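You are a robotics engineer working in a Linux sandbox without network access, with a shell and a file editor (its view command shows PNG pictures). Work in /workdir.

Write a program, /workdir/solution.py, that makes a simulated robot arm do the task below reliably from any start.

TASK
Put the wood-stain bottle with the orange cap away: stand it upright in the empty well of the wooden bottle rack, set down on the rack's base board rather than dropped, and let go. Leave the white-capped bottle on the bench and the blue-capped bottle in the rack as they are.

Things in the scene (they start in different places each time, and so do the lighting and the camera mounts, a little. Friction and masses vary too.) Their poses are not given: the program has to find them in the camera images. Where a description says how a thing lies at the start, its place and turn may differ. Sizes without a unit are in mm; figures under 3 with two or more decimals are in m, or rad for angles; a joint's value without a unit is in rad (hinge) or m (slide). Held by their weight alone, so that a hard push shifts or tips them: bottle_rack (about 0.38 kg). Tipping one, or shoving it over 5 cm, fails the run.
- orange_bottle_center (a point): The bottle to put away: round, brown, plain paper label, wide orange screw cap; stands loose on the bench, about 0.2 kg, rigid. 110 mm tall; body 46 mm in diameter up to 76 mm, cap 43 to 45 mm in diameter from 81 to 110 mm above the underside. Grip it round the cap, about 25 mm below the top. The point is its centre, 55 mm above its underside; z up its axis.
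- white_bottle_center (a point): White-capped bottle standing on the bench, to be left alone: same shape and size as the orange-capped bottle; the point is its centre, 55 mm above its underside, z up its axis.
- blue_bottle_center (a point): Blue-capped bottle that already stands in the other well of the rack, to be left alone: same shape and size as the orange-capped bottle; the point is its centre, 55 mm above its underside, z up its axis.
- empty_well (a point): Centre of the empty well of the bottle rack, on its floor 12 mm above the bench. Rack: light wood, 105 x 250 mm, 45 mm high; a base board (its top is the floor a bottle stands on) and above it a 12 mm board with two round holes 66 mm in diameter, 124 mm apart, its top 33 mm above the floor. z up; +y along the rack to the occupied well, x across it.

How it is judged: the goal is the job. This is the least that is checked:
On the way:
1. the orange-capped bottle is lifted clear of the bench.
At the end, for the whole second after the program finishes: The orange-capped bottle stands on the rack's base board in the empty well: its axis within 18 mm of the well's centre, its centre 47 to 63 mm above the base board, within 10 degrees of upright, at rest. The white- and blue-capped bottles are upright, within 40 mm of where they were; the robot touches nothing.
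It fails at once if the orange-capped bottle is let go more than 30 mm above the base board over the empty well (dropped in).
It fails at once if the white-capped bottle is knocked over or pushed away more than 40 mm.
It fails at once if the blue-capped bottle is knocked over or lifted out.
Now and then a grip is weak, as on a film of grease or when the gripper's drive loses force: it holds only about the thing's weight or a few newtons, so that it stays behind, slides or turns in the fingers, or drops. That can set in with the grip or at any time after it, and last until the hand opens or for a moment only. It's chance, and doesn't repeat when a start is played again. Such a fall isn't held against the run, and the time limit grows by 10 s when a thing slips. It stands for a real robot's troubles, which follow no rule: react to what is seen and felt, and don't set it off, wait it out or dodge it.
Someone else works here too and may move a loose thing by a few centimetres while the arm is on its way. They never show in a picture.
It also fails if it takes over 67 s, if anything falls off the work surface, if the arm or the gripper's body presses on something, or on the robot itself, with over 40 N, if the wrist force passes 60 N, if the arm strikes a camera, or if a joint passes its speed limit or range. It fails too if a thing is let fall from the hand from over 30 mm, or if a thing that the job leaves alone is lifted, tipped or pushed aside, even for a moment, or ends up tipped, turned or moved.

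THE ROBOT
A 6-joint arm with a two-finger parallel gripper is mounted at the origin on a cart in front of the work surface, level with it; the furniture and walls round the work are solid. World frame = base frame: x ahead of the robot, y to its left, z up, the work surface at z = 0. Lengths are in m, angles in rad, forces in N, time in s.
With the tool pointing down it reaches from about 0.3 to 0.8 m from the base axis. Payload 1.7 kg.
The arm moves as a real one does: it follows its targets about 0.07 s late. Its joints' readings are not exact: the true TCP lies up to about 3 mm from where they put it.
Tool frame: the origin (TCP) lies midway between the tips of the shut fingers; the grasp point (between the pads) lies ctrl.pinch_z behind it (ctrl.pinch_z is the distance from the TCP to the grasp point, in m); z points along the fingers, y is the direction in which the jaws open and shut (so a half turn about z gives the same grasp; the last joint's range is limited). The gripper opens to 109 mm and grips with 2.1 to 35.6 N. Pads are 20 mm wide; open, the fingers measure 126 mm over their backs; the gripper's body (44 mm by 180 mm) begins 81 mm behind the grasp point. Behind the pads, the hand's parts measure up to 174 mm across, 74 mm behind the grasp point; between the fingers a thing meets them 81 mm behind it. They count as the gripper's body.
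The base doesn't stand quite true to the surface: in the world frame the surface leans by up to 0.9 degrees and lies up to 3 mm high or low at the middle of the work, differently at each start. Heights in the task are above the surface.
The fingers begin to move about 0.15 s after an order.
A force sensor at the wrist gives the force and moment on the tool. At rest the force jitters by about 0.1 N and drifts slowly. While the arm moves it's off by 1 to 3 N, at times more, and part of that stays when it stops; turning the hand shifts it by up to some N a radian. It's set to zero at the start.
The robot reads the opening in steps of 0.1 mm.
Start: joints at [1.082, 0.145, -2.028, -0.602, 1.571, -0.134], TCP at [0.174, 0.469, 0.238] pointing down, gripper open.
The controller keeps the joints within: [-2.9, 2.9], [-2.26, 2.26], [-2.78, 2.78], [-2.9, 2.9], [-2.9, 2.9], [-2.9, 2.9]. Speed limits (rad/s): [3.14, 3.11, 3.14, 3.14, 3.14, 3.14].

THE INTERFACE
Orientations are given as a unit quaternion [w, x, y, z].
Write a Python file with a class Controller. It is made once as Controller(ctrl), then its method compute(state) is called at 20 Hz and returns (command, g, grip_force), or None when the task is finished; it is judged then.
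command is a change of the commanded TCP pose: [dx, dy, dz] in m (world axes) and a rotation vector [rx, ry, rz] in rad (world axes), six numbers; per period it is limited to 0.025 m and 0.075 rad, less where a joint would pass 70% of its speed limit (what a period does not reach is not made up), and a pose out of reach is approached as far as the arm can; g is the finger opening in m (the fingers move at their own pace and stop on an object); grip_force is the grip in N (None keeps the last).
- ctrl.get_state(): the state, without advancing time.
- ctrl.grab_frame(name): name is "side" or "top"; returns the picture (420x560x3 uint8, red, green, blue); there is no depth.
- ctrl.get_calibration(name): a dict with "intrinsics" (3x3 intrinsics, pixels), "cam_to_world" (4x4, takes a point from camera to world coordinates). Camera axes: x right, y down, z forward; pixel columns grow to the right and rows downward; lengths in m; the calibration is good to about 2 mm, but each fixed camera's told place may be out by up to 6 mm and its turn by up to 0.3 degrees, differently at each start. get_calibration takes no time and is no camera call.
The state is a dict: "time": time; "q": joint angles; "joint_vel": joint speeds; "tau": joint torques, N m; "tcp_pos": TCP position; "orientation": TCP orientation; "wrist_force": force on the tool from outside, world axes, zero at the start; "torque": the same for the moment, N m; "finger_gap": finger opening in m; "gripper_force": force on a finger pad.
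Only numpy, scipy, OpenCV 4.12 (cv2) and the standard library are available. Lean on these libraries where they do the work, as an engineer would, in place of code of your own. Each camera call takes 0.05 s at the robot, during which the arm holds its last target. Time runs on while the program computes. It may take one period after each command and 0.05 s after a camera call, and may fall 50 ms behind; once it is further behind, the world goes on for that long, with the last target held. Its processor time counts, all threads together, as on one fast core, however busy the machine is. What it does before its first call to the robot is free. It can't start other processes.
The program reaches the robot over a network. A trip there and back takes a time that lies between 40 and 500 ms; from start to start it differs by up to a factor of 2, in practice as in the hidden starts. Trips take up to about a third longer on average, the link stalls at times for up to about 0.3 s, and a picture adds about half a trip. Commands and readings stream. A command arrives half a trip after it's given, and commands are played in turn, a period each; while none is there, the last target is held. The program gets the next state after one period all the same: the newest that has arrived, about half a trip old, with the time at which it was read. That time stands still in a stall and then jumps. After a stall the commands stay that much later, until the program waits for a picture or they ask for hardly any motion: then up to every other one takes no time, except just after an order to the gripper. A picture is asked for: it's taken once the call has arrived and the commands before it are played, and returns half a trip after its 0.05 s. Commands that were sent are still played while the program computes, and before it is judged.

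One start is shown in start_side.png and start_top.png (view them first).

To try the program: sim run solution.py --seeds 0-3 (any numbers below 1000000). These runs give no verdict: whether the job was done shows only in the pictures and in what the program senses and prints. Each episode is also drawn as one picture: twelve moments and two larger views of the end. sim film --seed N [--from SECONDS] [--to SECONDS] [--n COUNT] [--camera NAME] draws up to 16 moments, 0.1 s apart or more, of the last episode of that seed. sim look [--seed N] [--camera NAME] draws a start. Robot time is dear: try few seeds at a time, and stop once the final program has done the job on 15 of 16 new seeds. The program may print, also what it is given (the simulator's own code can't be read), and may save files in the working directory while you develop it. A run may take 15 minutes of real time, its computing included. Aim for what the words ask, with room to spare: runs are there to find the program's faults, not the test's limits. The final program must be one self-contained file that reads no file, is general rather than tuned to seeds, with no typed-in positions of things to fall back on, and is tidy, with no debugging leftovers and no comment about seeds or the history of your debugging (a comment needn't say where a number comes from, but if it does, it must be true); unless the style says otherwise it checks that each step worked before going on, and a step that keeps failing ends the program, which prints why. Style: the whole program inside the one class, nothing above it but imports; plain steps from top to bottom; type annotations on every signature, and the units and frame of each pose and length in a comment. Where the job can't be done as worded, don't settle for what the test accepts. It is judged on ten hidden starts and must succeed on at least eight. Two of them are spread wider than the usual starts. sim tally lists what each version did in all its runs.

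View /workdir/start_side.png

View /workdir/start_top.png

```bash
cd /workdir; ls -la; sim --help; sim run --help; sim look --help; sim film --help; nproc; python -V
```

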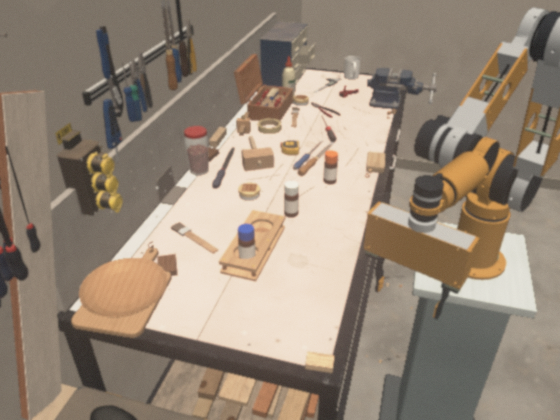

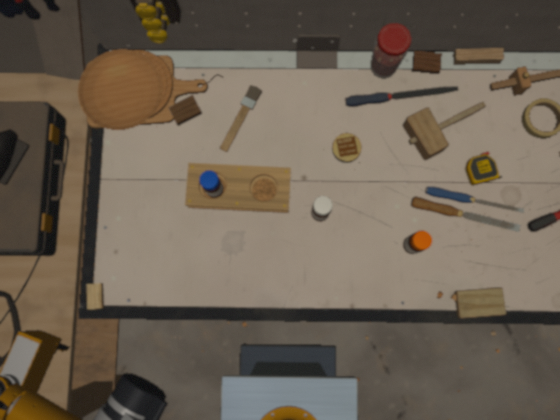

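```text
total 616
drwxr-xr-x  3 agent agent   4096 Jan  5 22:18 .
drwxr-xr-x 23 root  root    4096 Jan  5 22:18 ..
drwxr-xr-x  2 agent agent   4096 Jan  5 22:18 pics
-rw-r--r--  1 agent agent 346293 Jan  1  1970 start_side.png
-rw-r--r--  1 agent agent 269977 Jan  1  1970 start_top.png
usage: sim [-h] {run,look,film,tally} ...

positional arguments:
  {run,look,film,tally}

options:
  -h, --help            show this help message and exit
usage: sim run [-h] [--seeds SEEDS] [--film] program

positional arguments:
  program

options:
  -h, --help     show this help message and exit
  --seeds SEEDS
  --film
usage: sim look [-h] [--seed SEED] [--camera CAMERA]

options:
  -h, --help       show this help message and exit
  --seed SEED
  --camera CAMERA
usage: sim film [-h] [--seed SEED] [--from START] [--to STOP] [--n N]
                [--camera CAMERA]

options:
  -h, --help       show this help message and exit
  --seed SEED
  --from START
  --to STOP
  --n N
  --camera CAMERA
4
Python 3.13.15
```

```bash
cd /workdir; mkdir -p d; cat > probe.py <<'E'
import numpy as np, cv2, pickle, time, os
class Controller:
    def __init__(s, ctrl):
        s.c=ctrl
    def compute(s, st):
        c=s.c
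        d={'st':st,'pz':c.pinch_z}
        for n in ('top','side'):
            d[n]=c.grab_frame(n); d['c'+n]=c.get_calibration(n); print(c.get_state()['time'])
        k=int(d['top'].astype(int).sum())
        pickle.dump(d,open(f'/workdir/d/p{time.time():.2f}.pkl','wb'))
        print(st,c.pinch_z,d['ctop'],d['cside'],[a for a in dir(c) if a[0]!='_'])
        return None
E
time sim run probe.py --seeds 0-1; ls d pics; time sim look --seed 2; ls pics
```

```text
seed 0: ran (2.49 s)
  peaks (forces smoothed over 0.04 s; joint_speed as a share of its limit): {'wrist_N': 0.08, 'joint_speed': 0.0}
  printed:
    0.4
    0.9833
    {'time': 0.0, 'q': array([ 1.08199963,  0.14560664, -2.02908198, -0.60192831,  1.57080411,
           -0.13400442]), 'joint_vel': array([ 0.0006417 , -0.00038864, -0.0013594 ,  0.00030769, -0.00095719,
           -0.00024417]), 'tau': array([-3.01023033e-02, -1.74355777e+01,  1.70816356e+01, -3.17294037e+00,
           -7.18577403e-03,  4.56743640e-03]), 'tcp_pos': array([0.17347037, 0.46847408, 0.23767264]), 'orientation': array([ 4.44764426e-04,  8.20790561e-01,  5.71228406e-01, -8.75502615e-04]), 'wrist_force': array([0., 0., 0.]), 'torque': array([-7.03074123e-05, -9.89247752e-04,  5.98406253e-04]), 'gripper_force': 0.0, 'finger_gap': 0.10876799999999999} 0.0115 {'intrinsics': array([[567.61666574,   0.        , 277.8509707 ],
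           [  0.        , 567.61666574, 204.66875606],
           [  0.        ,   0.        ,   1.        ]]), 'cam_to_world': array([[ 0.00261146, -0.98693312,  0.16110928,  0.34052505],
           [-0.9999779 , -0.00159236,  0.00645434,  0.03545065],
           [-0.00611346, -0.16112258, -0.98691547,  1.37631683],
           [ 0.        ,  0.        ,  0.        ,  1.        ]])} {'intrinsics': array([[510.09349946,   0.        , 275.39354042],
           [  0.        , 510.09349946, 209.42699712],
           [  0.        ,   0.        ,   1.        ]]), 'cam_to_world': array([[-0.96214473, -0.1443612 ,  0.23116522,  0.19126309],
           [-0.27220936,  0.55072753, -0.78905085,  1.17930252],
           [-0.01340073, -0.82210646, -0.56917606,  0.91645609],
           [ 0.        ,  0.        ,  0.        ,  1.        ]])} ['Unreachable', 'get_calibration', 'get_state', 'grab_frame', 'pinch_z']
seed 1: ran (2.95 s)
  peaks (forces smoothed over 0.04 s; joint_speed as a share of its limit): {'wrist_N': 0.08, 'joint_speed': 0.0}
  printed:
    0.5417
    1.3167
    {'time': 0.0, 'q': array([ 1.08200711,  0.14559309, -2.02909131, -0.60192884,  1.57080865,
           -0.13399902]), 'joint_vel': array([-5.67149543e-05,  2.36951366e-04, -1.00285791e-03, -6.10695224e-05,
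            1.65491317e-03,  9.91282189e-04]), 'tau': array([-2.17843197e-01, -2.40272780e+01,  1.72221390e+01, -3.18121252e+00,
            2.31466795e-04,  1.05481288e-02]), 'tcp_pos': array([0.17346453, 0.46847315, 0.23767532]), 'orientation': array([ 4.41663645e-04,  8.20789972e-01,  5.71229256e-01, -8.74422455e-04]), 'wrist_force': array([0., 0., 0.]), 'torque': array([0.01146594, 0.00764352, 0.00432049]), 'gripper_force': 0.0, 'finger_gap': 0.10876799999999999} 0.0115 {'intrinsics': array([[567.61666574,   0.        , 277.8509707 ],
           [  0.        , 567.61666574, 204.66875606],
           [  0.        ,   0.        ,   1.        ]]), 'cam_to_world': array([[-0.01908287, -0.99200495,  0.12474784,  0.35696115],
           [-0.99980472,  0.0182926 , -0.0074774 ,  0.03737569],
           [ 0.00513566, -0.12486617, -0.9921603 ,  1.37126718],
           [ 0.        ,  0.        ,  0.        ,  1.        ]])} {'intrinsics': array([[510.09349946,   0.        , 275.39354042],
           [  0.        , 510.09349946, 209.42699712],
           [  0.        ,   0.        ,   1.        ]]), 'cam_to_world': array([[-0.9663366 , -0.15320652,  0.20669141,  0.22015002],
           [-0.25720774,  0.55608629, -0.79032412,  1.19266875],
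           [ 0.00614455, -0.81688175, -0.57677244,  0.93022977],
           [ 0.        ,  0.        ,  0.        ,  1.        ]])} ['Unreachable', 'get_calibration', 'get_state', 'grab_frame', 'pinch_z']
2 run
d:
p1799187623.90.pkl
p1799187624.05.pkl

pics:
picture: /workdir/pics/look_1.png
look_1.png

real	0m4.602s
user	0m0.027s
sys	0m0.000s

real	0m1.587s
user	0m0.026s
sys	0m0.004s
```

```bash
cd /workdir; sed -i 's/        print(st.*//' probe.py; sim run probe.py --seeds 2-15 | grep ran; python - <<'E'
import pickle,glob,cv2,numpy as np
D=[pickle.load(open(f,'rb')) for f in sorted(glob.glob('d/p*.pkl'))]
for n in ('top','side'):
  for h in range(2):
    I=[d[n] for d in D[h*8:h*8+8]]+[D[0][n]*0]
    cv2.imwrite(f'm_{n}{h}.png',np.vstack([np.hstack(I[i*3:i*3+3]) for i in range(3)])[...,::-1])
E
```

View /workdir/m_top0.png

View /workdir/m_top1.png

View /workdir/m_side0.png

```text
seed 2: ran (2.89 s)
seed 3: ran (2.97 s)
seed 4: ran (2.53 s)
seed 5: ran (2.6 s)
seed 6: ran (2.95 s)
seed 7: ran (2.58 s)
seed 8: ran (2.39 s)
seed 9: ran (2.68 s)
seed 10: ran (2.74 s)
seed 11: ran (2.35 s)
seed 12: ran (2.53 s)
seed 13: ran (2.62 s)
seed 14: ran (2.81 s)
seed 15: ran (2.59 s)
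```

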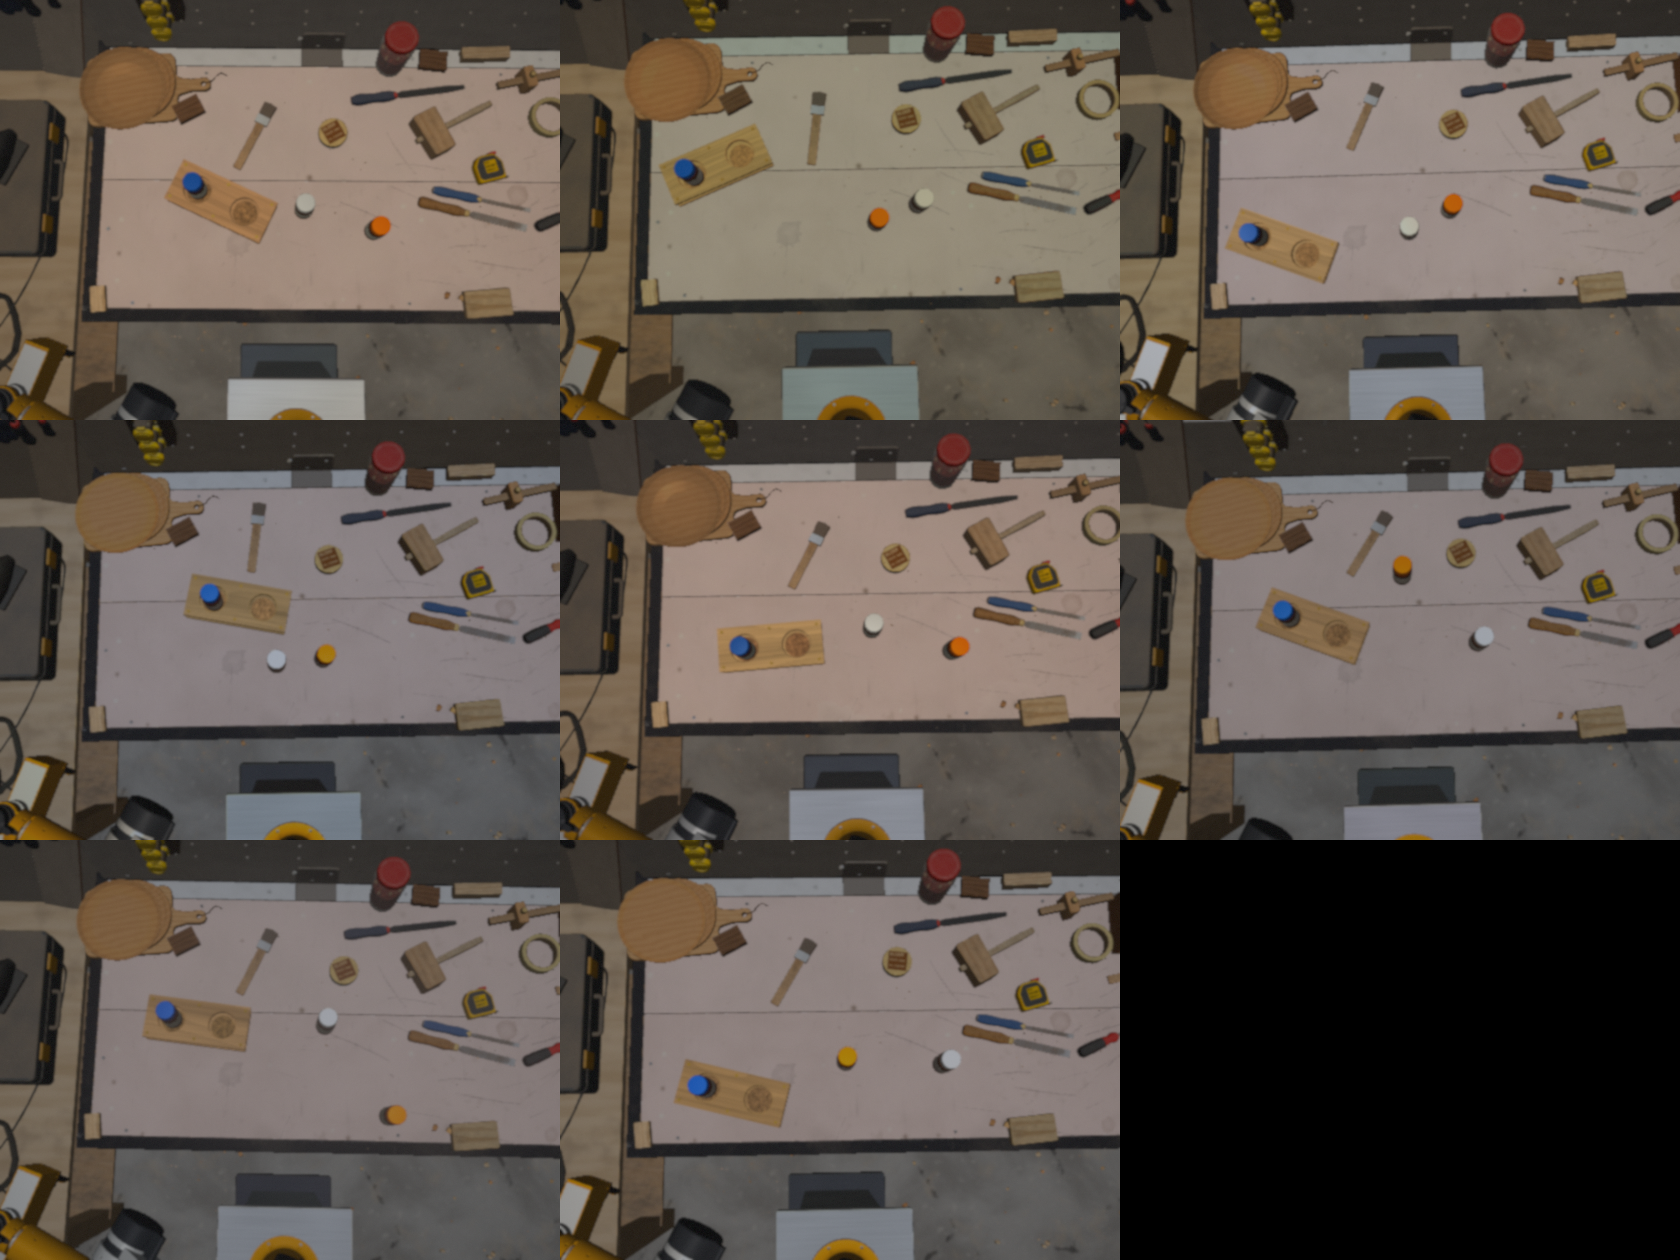

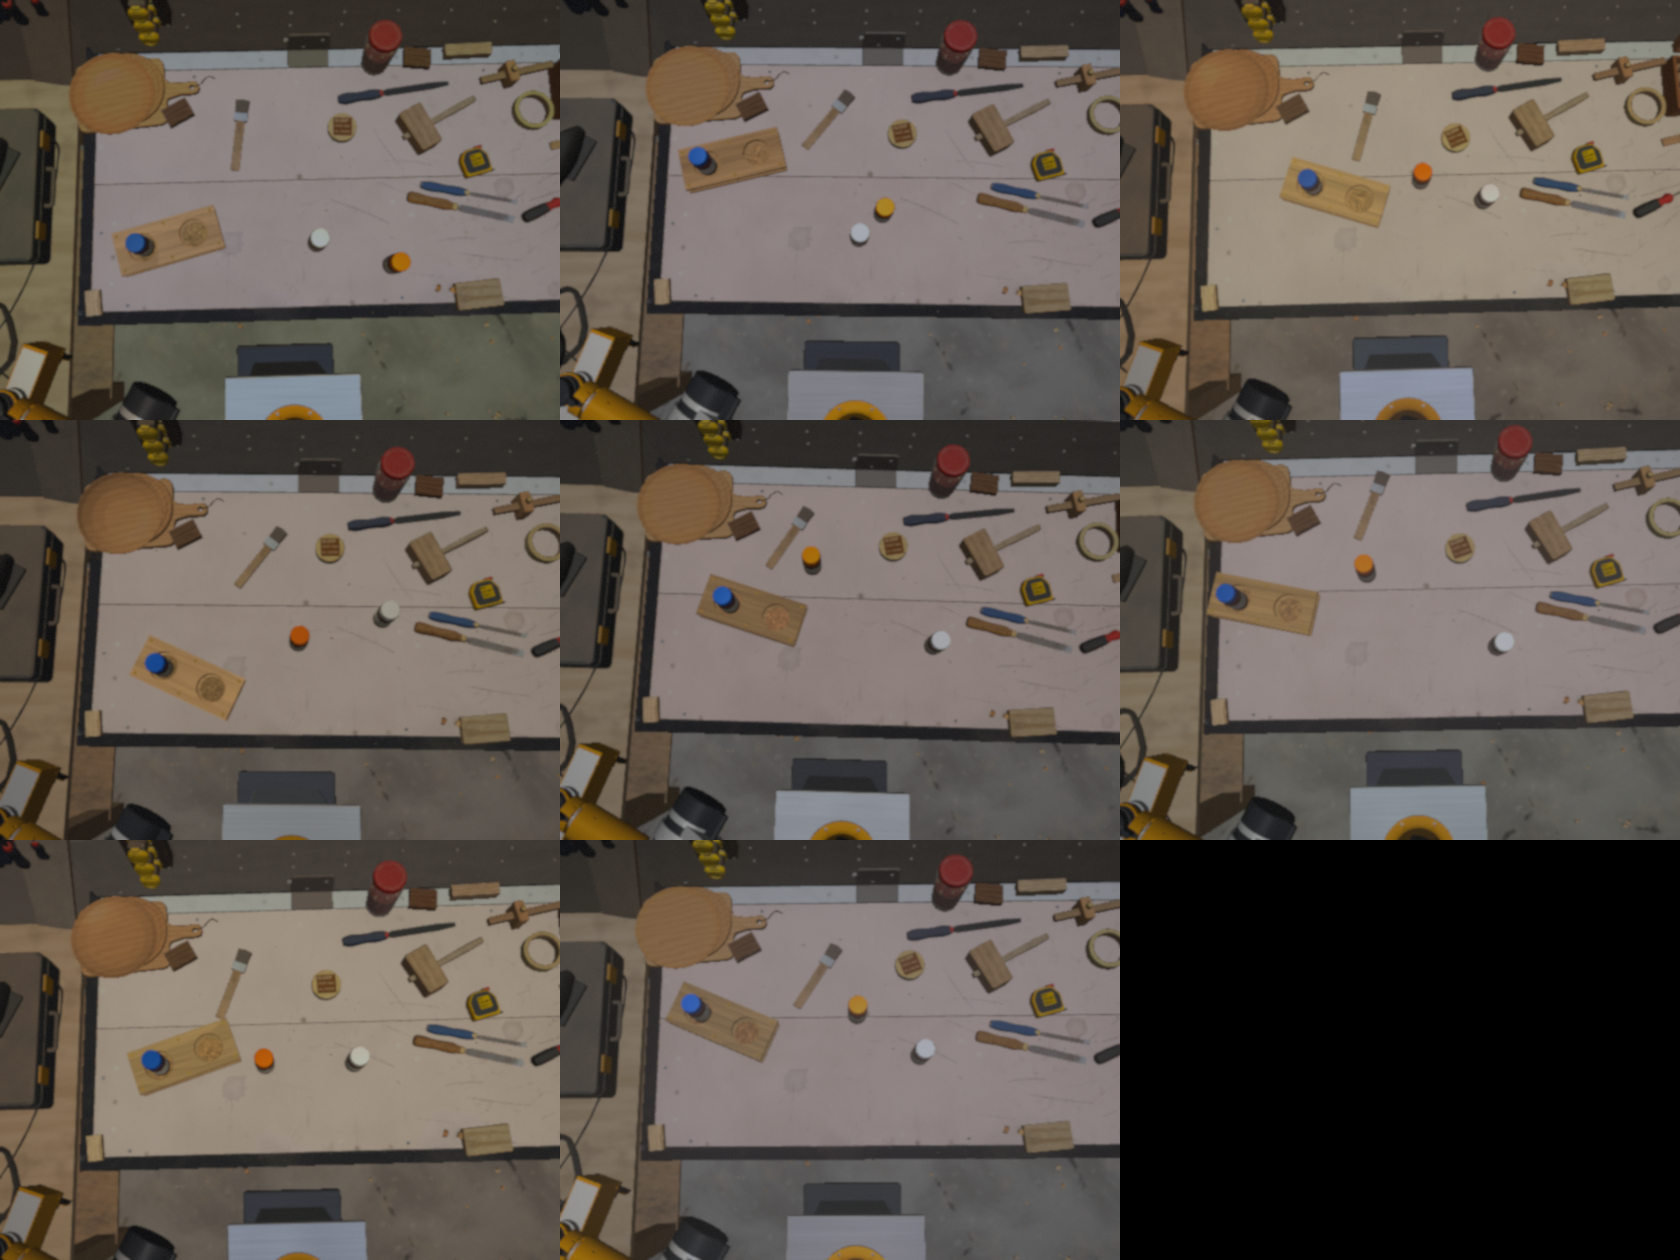

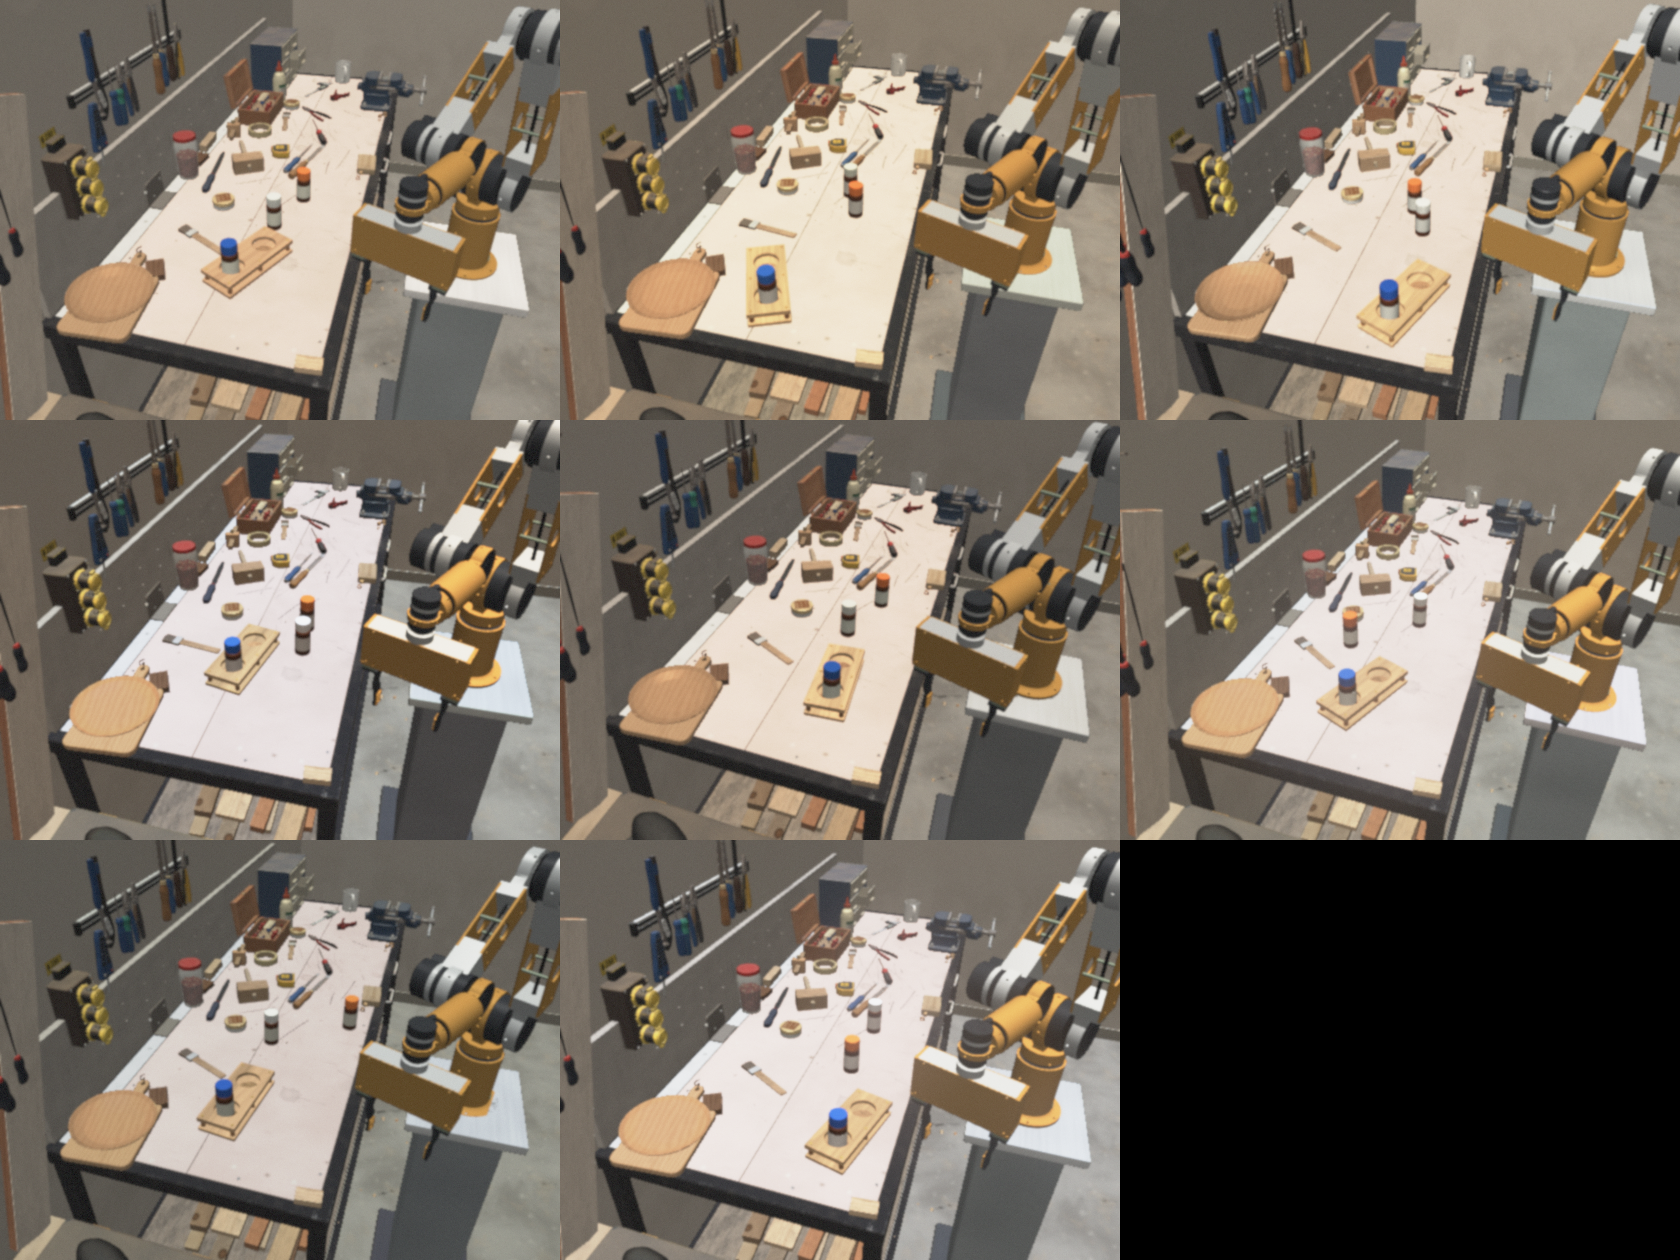

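```bash
cd /workdir; python - <<'E'
import pickle,glob,cv2,numpy as np
D=[pickle.load(open(f,'rb')) for f in sorted(glob.glob('d/p*.pkl'))]
R=[]
for i in (0,10,14):
  d=D[i]
  a=cv2.resize(d['top'][140:270,120:400],None,fx=3.5,fy=3.5,interpolation=cv2.INTER_CUBIC)
  b=cv2.resize(d['side'][160:325,170:340],(470,455),interpolation=cv2.INTER_CUBIC)
  R.append(np.hstack([a,b]))
cv2.imwrite('z.png',np.vstack(R)[...,::-1])
E
```

View /workdir/z.png

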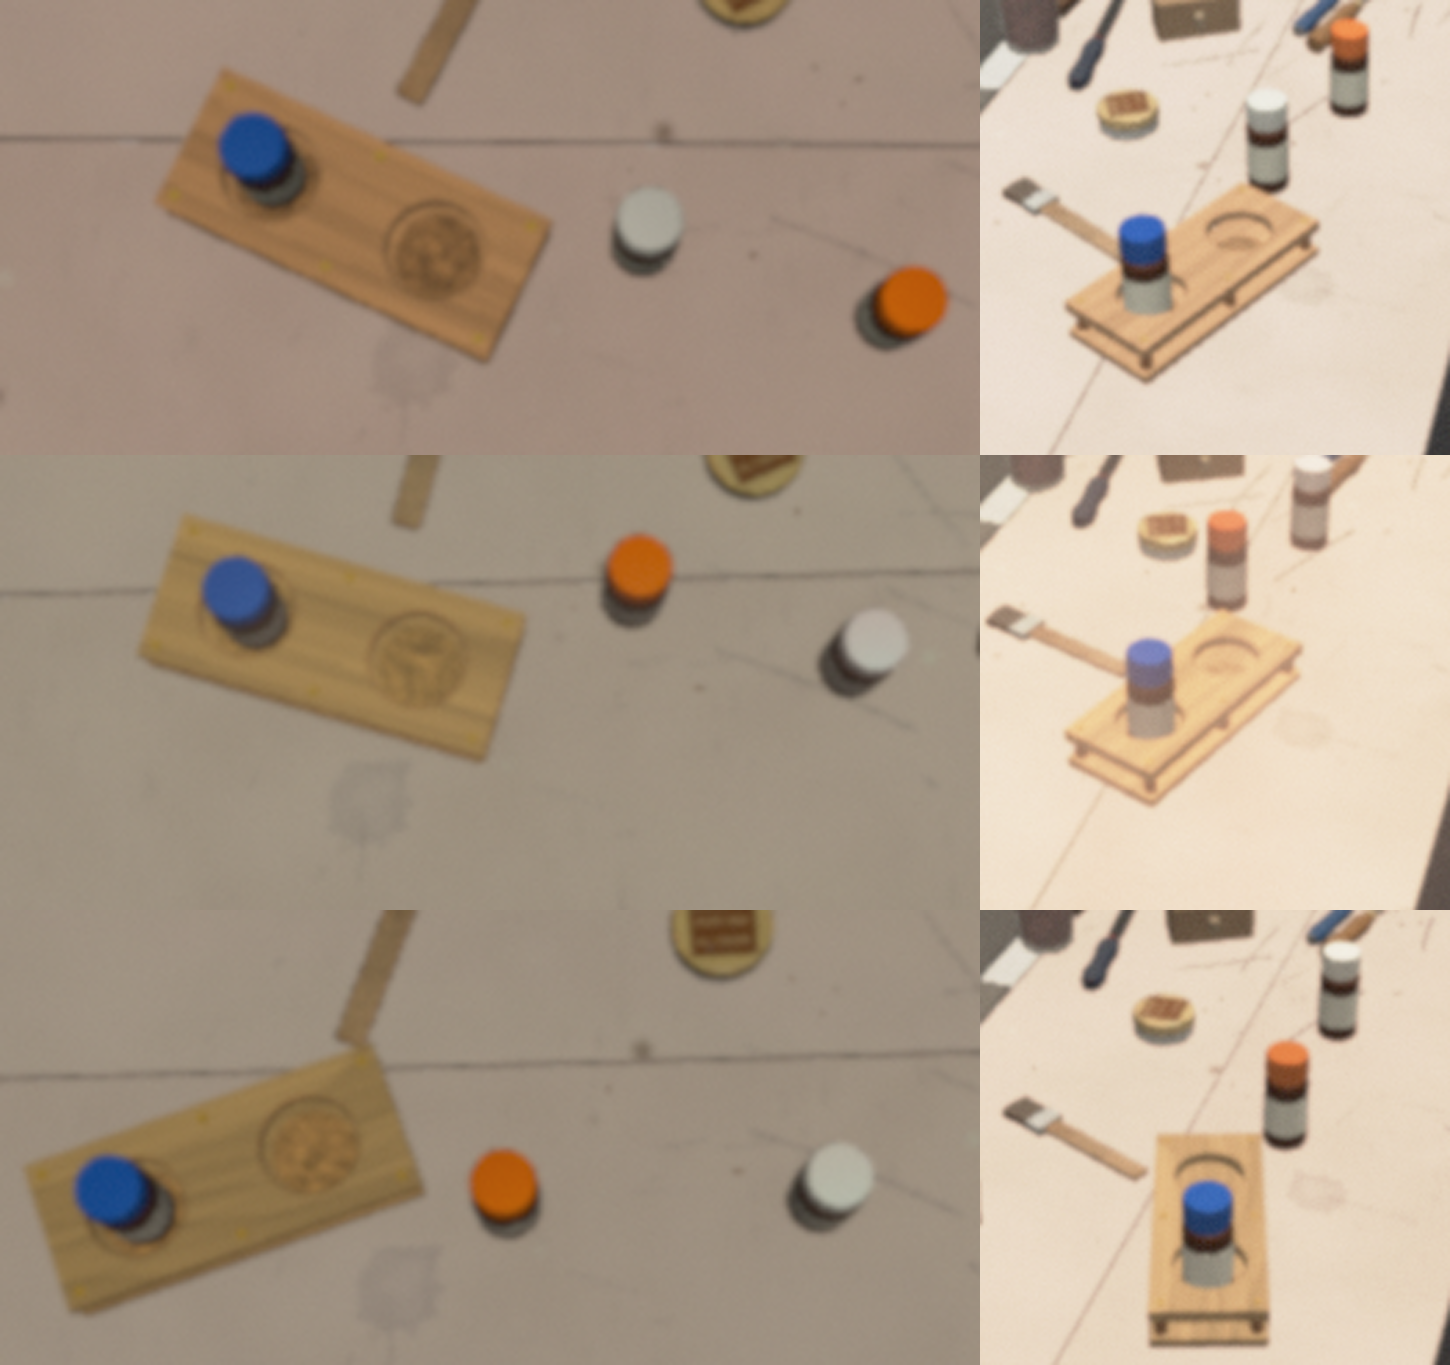

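```bash
cd /workdir; cat > probe2.py <<'E'
import numpy as np, cv2, pickle, time, os
from scipy.spatial.transform import Rotation as R
class Controller:
    def __init__(s, ctrl):
        s.c=ctrl; s.gen=s.run(); s.g=0.109; s.log=[]; s.pics=[]
    def compute(s, st):
        s.st=st; s.log.append(st)
        return next(s.gen,None)
    def move(s,p,yaw,tilt=0):
        r=R.from_euler('z',yaw,degrees=True)*R.from_euler('x',np.pi)*R.from_euler('y',tilt,degrees=True)
        dp=np.array(p)-s.p; dr=(r*s.r.inv()).as_rotvec()
        n=int(max(np.linalg.norm(dp)/.012,np.linalg.norm(dr)/.04,6))
        u=np.linspace(0,1,n+1); w=np.diff(u*u*(3-2*u))
        for k in w: yield np.r_[dp*k,dr*k],s.g,20
        s.p=np.array(p); s.r=r
        yield from s.wait(6)
    def wait(s,n):
        for i in range(n): yield np.zeros(6),s.g,20
    def pic(s):
        d={}
        for n in ('top','side'):
            d[n]=s.c.grab_frame(n); d['c'+n]=s.c.get_calibration(n)
        d['st']=s.c.get_state(); s.pics.append(d); print(d['st']['time'],d['st']['tcp_pos']-s.p,d['st']['q'],d['st']['wrist_force'],d['st']['finger_gap'])
    def run(s):
        s.p=s.st['tcp_pos'].copy(); s.r=R.from_quat(s.st['orientation'],scalar_first=True)
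        s.pic()
        yield from s.move([.38,.1,.2],0); s.pic()
        yield from s.move([.38,.05,.1],0); s.pic()
        s.g=0; yield from s.wait(30); s.pic()
        yield from s.move([.38,.05,.1],90); s.pic()
        yield from s.move([.38,.05,.1],90,35); s.pic()
        s.g=.109
        yield from s.move([.5,-.19,.16],0); s.pic()
        yield from s.move([.5,-.19,.16],-20,30); s.pic()
        yield from s.move([.55,.12,.18],12,30); s.pic()
        yield from s.move([.55,.12,.18],12,0); s.pic()
        pickle.dump((s.log,s.pics),open('/workdir/d/k.pkl','wb'))
E
sim run probe2.py --seeds 0; python - <<'E'
import pickle,cv2,numpy as np
L,P=pickle.load(open('/workdir/d/k.pkl','rb'))
for n in ('top','side'):
    I=[d[n] for d in P[1:]]
    cv2.imwrite(f'/workdir/m_{n}0.png',np.vstack([np.hstack(I[i*3:i*3+3]) for i in range(3)])[...,::-1])
E
```

View /workdir/m_top0.png

View /workdir/m_side0.png

```text
seed 0: ran (27.25 s)
  peaks (forces smoothed over 0.04 s; joint_speed as a share of its limit): {'wrist_N': 2.48, 'joint_speed': 0.7}
  printed:
    0.9833 [0.00016649 0.00031699 0.00040663] [ 1.08200388  0.14560779 -2.02816279 -0.60192877  1.57080302 -0.1339976 ] [-0.08302608 -0.24373353  0.02783496] 0.10876799999999999
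    4.2917 [0.00020282 0.00041965 0.00081241] [ 0.08766328 -0.0610409  -2.41864773 -0.78870632  1.57047053  0.08766595] [ 0.66204844 -0.77147222 -0.14939145] 0.10876799999999999
    6.3417 [0.00037206 0.00029747 0.0010362 ] [-0.04320688  0.33980658 -2.61778968 -1.38954071  1.57017293 -0.04319239] [ 1.16587678 -0.93808427 -0.27117373] 0.10876799999999999
    9.0417 [0.00031023 0.00037021 0.00090801] [-0.0432238   0.34013123 -2.61781136 -1.38954114  1.57051335 -0.04322045] [ 1.13009244 -0.84488052 -0.15223069] 0.000412
    12.5417 [8.96234163e-05 4.20242386e-04 7.38154735e-04] [-0.04449839  0.33856636 -2.61665437 -1.3843493   1.5728378  -1.61539392] [-0.30282991  0.25850973 -0.0922804 ] 0.000412
    14.85 [0.00028758 0.00036542 0.00091125] [-0.37706292  0.29914909 -2.56779813 -1.04318263  2.1351273  -2.02147888] [-0.5787891  -0.19624628  0.84923088] 0.000412
    18.3833 [0.00024217 0.00038519 0.00085144] [-0.48783576  0.38709536 -2.04102491 -0.85933057  1.57148701 -0.48784745] [ 0.94961538 -0.63997079 -0.1814362 ] 0.10876799999999999
    20.6167 [3.23338832e-04 5.21017991e-05 5.55376515e-04] [-0.52504688  0.68746668 -2.40891872 -2.02597645  1.65827857 -0.16563383] [ 1.03928514 -1.29188706  0.516045  ] 0.10876799999999999
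    23.525 [0.00051688 0.00027141 0.00128864] [ 0.067654    0.62400896 -2.30968631 -1.86699758  1.64197628 -0.13583586] [ 0.73567228 -0.72879034  0.68417336] 0.10876799999999999
    25.7667 [9.16322896e-04 3.25109458e-04 6.63475808e-05] [ 0.09404437  0.40498509 -1.93749609 -0.79601664  1.57631823 -0.12704416] [ 0.97266565 -0.74110848  0.16122287] 0.10876799999999999
seed 0 drawn, picture: /workdir/pics/film_17_0.png
1 run
```

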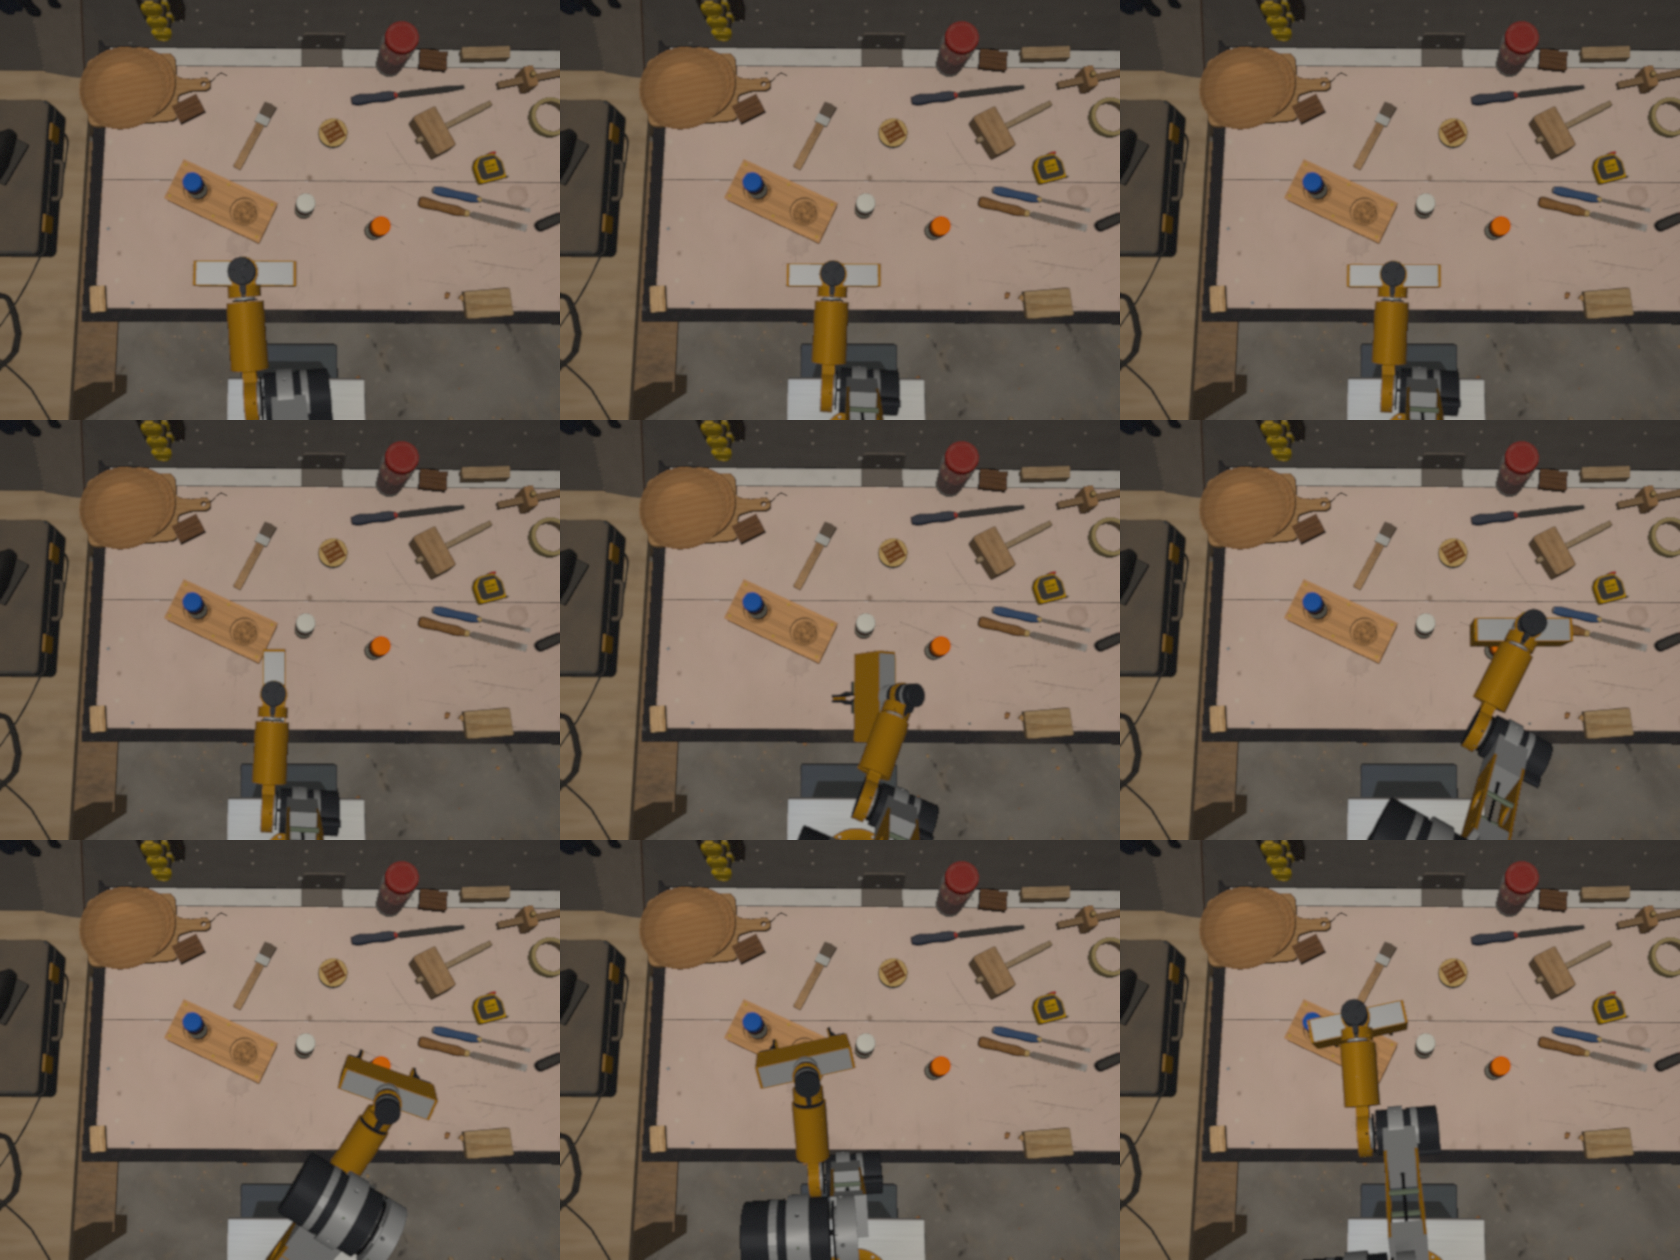

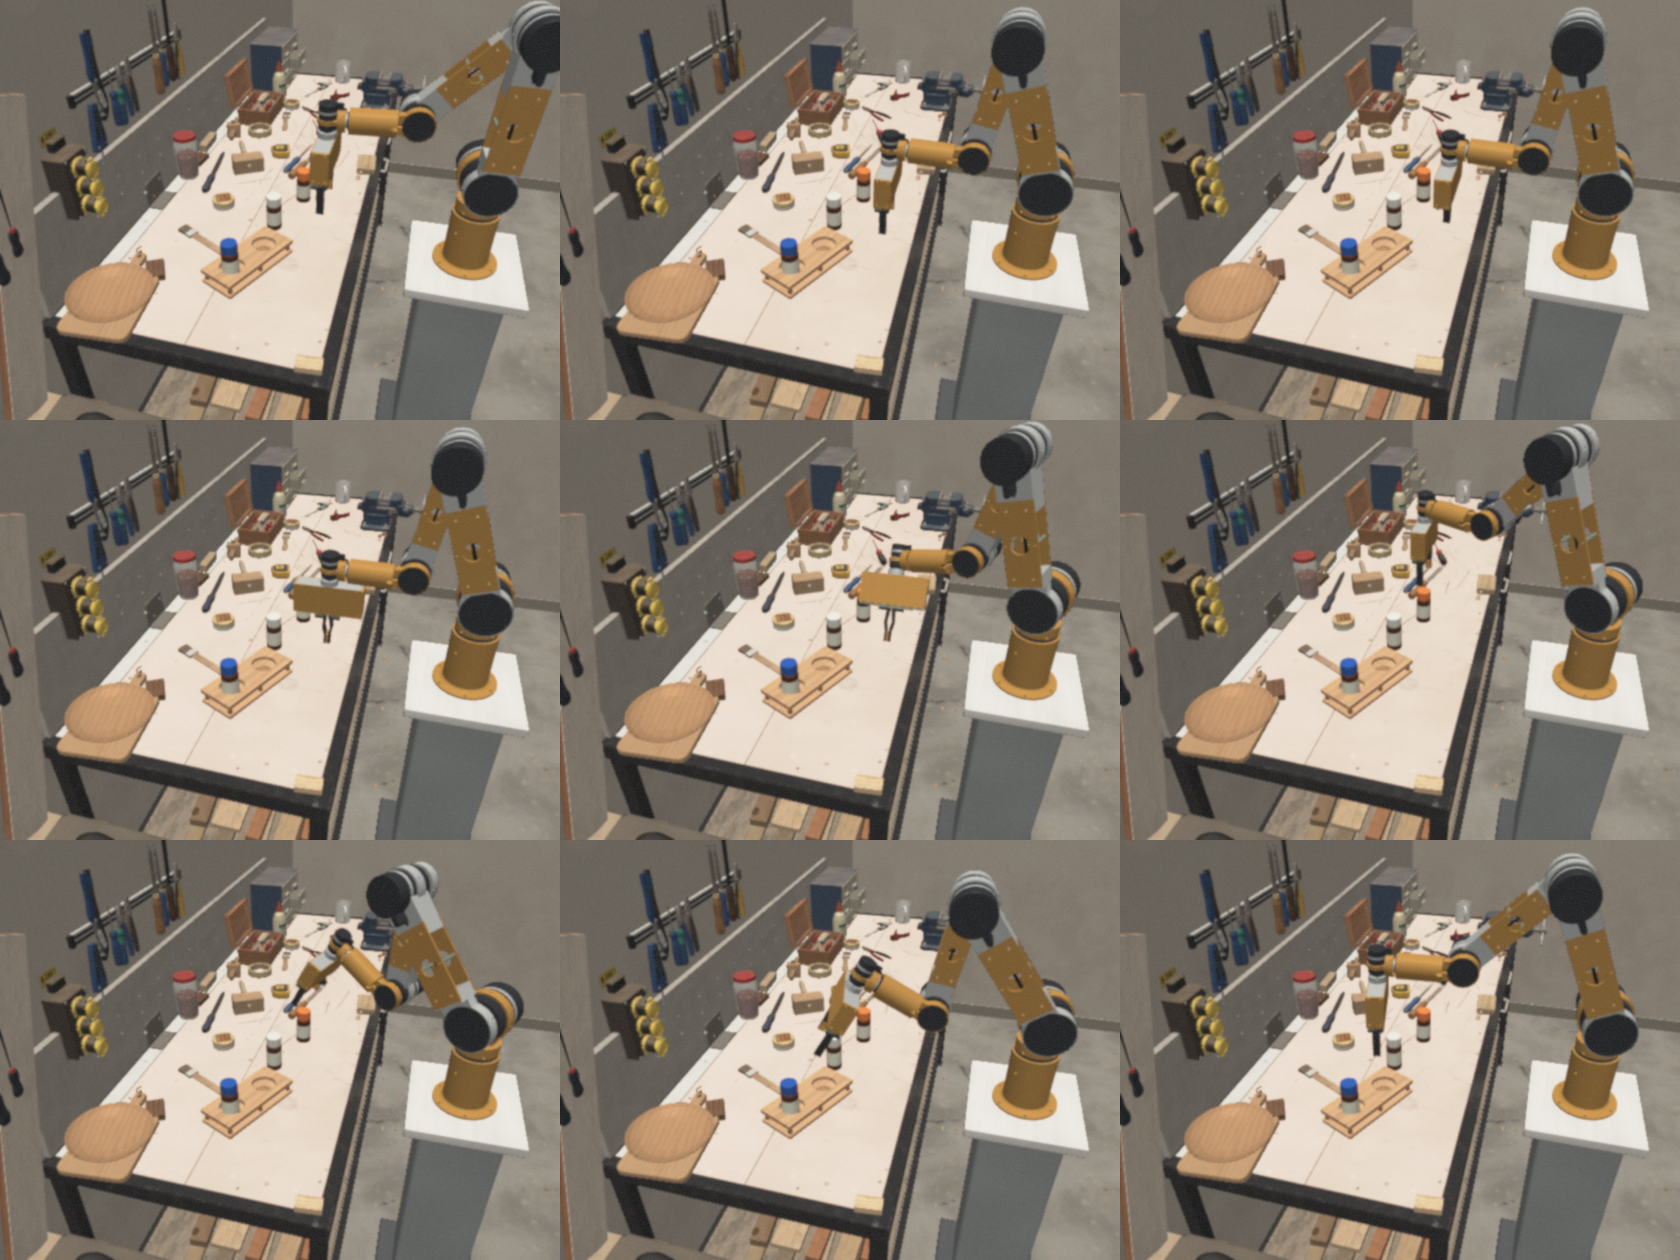

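```bash
cd /workdir; cat > kin.py <<'E'
import pickle,cv2,numpy as np
from scipy.spatial.transform import Rotation as R
from scipy.optimize import least_squares
L,P=pickle.load(open('/workdir/d/k.pkl','rb'))
q=np.array([s['q'] for s in L]);p=np.array([s['tcp_pos'] for s in L]);r=R.from_quat([s['orientation'] for s in L],scalar_first=True)
for s5 in (1,-1):
  Rm=R.from_euler('ZYX',np.c_[q[:,0],q[:,1]-q[:,2]+q[:,3]-np.pi/2,np.pi+s5*(q[:,4]-np.pi/2)])*R.from_euler('z',q[:,5:6])
  print(s5,(Rm*r.inv()).magnitude().max())
def fk(a):
  t2=q[:,1];t3=t2-q[:,2];t4=t3+q[:,3]
  x=a[1]*np.sin(t2)+a[2]*np.sin(t3)+a[3]*np.sin(t4); z=a[0]+a[1]*np.cos(t2)+a[2]*np.cos(t3)+a[3]*np.cos(t4)
  return R.from_euler('z',q[:,:1]).apply(np.c_[x,x*0+a[4],z])+r.apply([0,0,a[5]])
s=least_squares(lambda a:(fk(a)-p).ravel(),[.2,.4,.4,.2,.06,.2]);print(s.x,abs(s.fun).max())
def pr(c,X):
  T=c['cam_to_world'];Y=(X-T[:3,3])@T[:3,:3]@c['intrinsics'].T;return Y[...,:2]/Y[...,2:]
rows=[]
for n in ('top','side'):
  I=[]
  for i in (2,4,5,6):
    d=P[i];rr=R.from_quat(d['st']['orientation'],scalar_first=True);t=d['st']['tcp_pos']
    c=pr(d['c'+n],t+rr.apply([0,0,-.12])).astype(int)-55
    im=cv2.resize(d[n][c[1]:c[1]+110,c[0]:c[0]+110],None,fx=4.5,fy=4.5,interpolation=cv2.INTER_CUBIC)
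    for X in [[0,0,0],[0,0,-.25]]+[[a*.022,b*.09,z] for a in(-1,1) for b in (-1,1) for z in (-.0925,-.165)]:
      u=(pr(d['c'+n],t+rr.apply(X))-c+.5)*4.5
      cv2.circle(im,tuple(u.astype(int)),2,(0,255,0),-1)
    I.append(im)
  rows.append(np.hstack(I))
cv2.imwrite('z.png',np.vstack(rows)[...,::-1])
print([ (round(s['time'],2),round(s['finger_gap'],4)) for s in L if 6.3<s['time']<8])
E
python kin.py
```

View /workdir/z.png

```text
1 6.96106295049706e-16
-1 1.128663407993565
[0.27063 0.36083 0.29085 0.20375 0.06682 0.22441] 3.3306690738754696e-16
[(6.38, 0.1088), (6.43, 0.1088), (6.47, 0.1088), (6.52, 0.1088), (6.57, 0.1088), (6.62, 0.1088), (6.65, 0.1088), (6.7, 0.1088), (6.78, 0.1088), (6.84, 0.1088), (6.89, 0.1062), (6.93, 0.1014), (6.99, 0.093), (7.04, 0.0854), (7.09, 0.0777), (7.14, 0.0698), (7.18, 0.0632), (7.24, 0.0541), (7.29, 0.0462), (7.34, 0.0384), (7.39, 0.0306), (7.44, 0.0228), (7.48, 0.0162), (7.53, 0.0097), (7.58, 0.0035), (7.62, 0.0012), (7.69, 0.0004), (7.74, 0.0004), (7.79, 0.0004), (7.83, 0.0004)]
```

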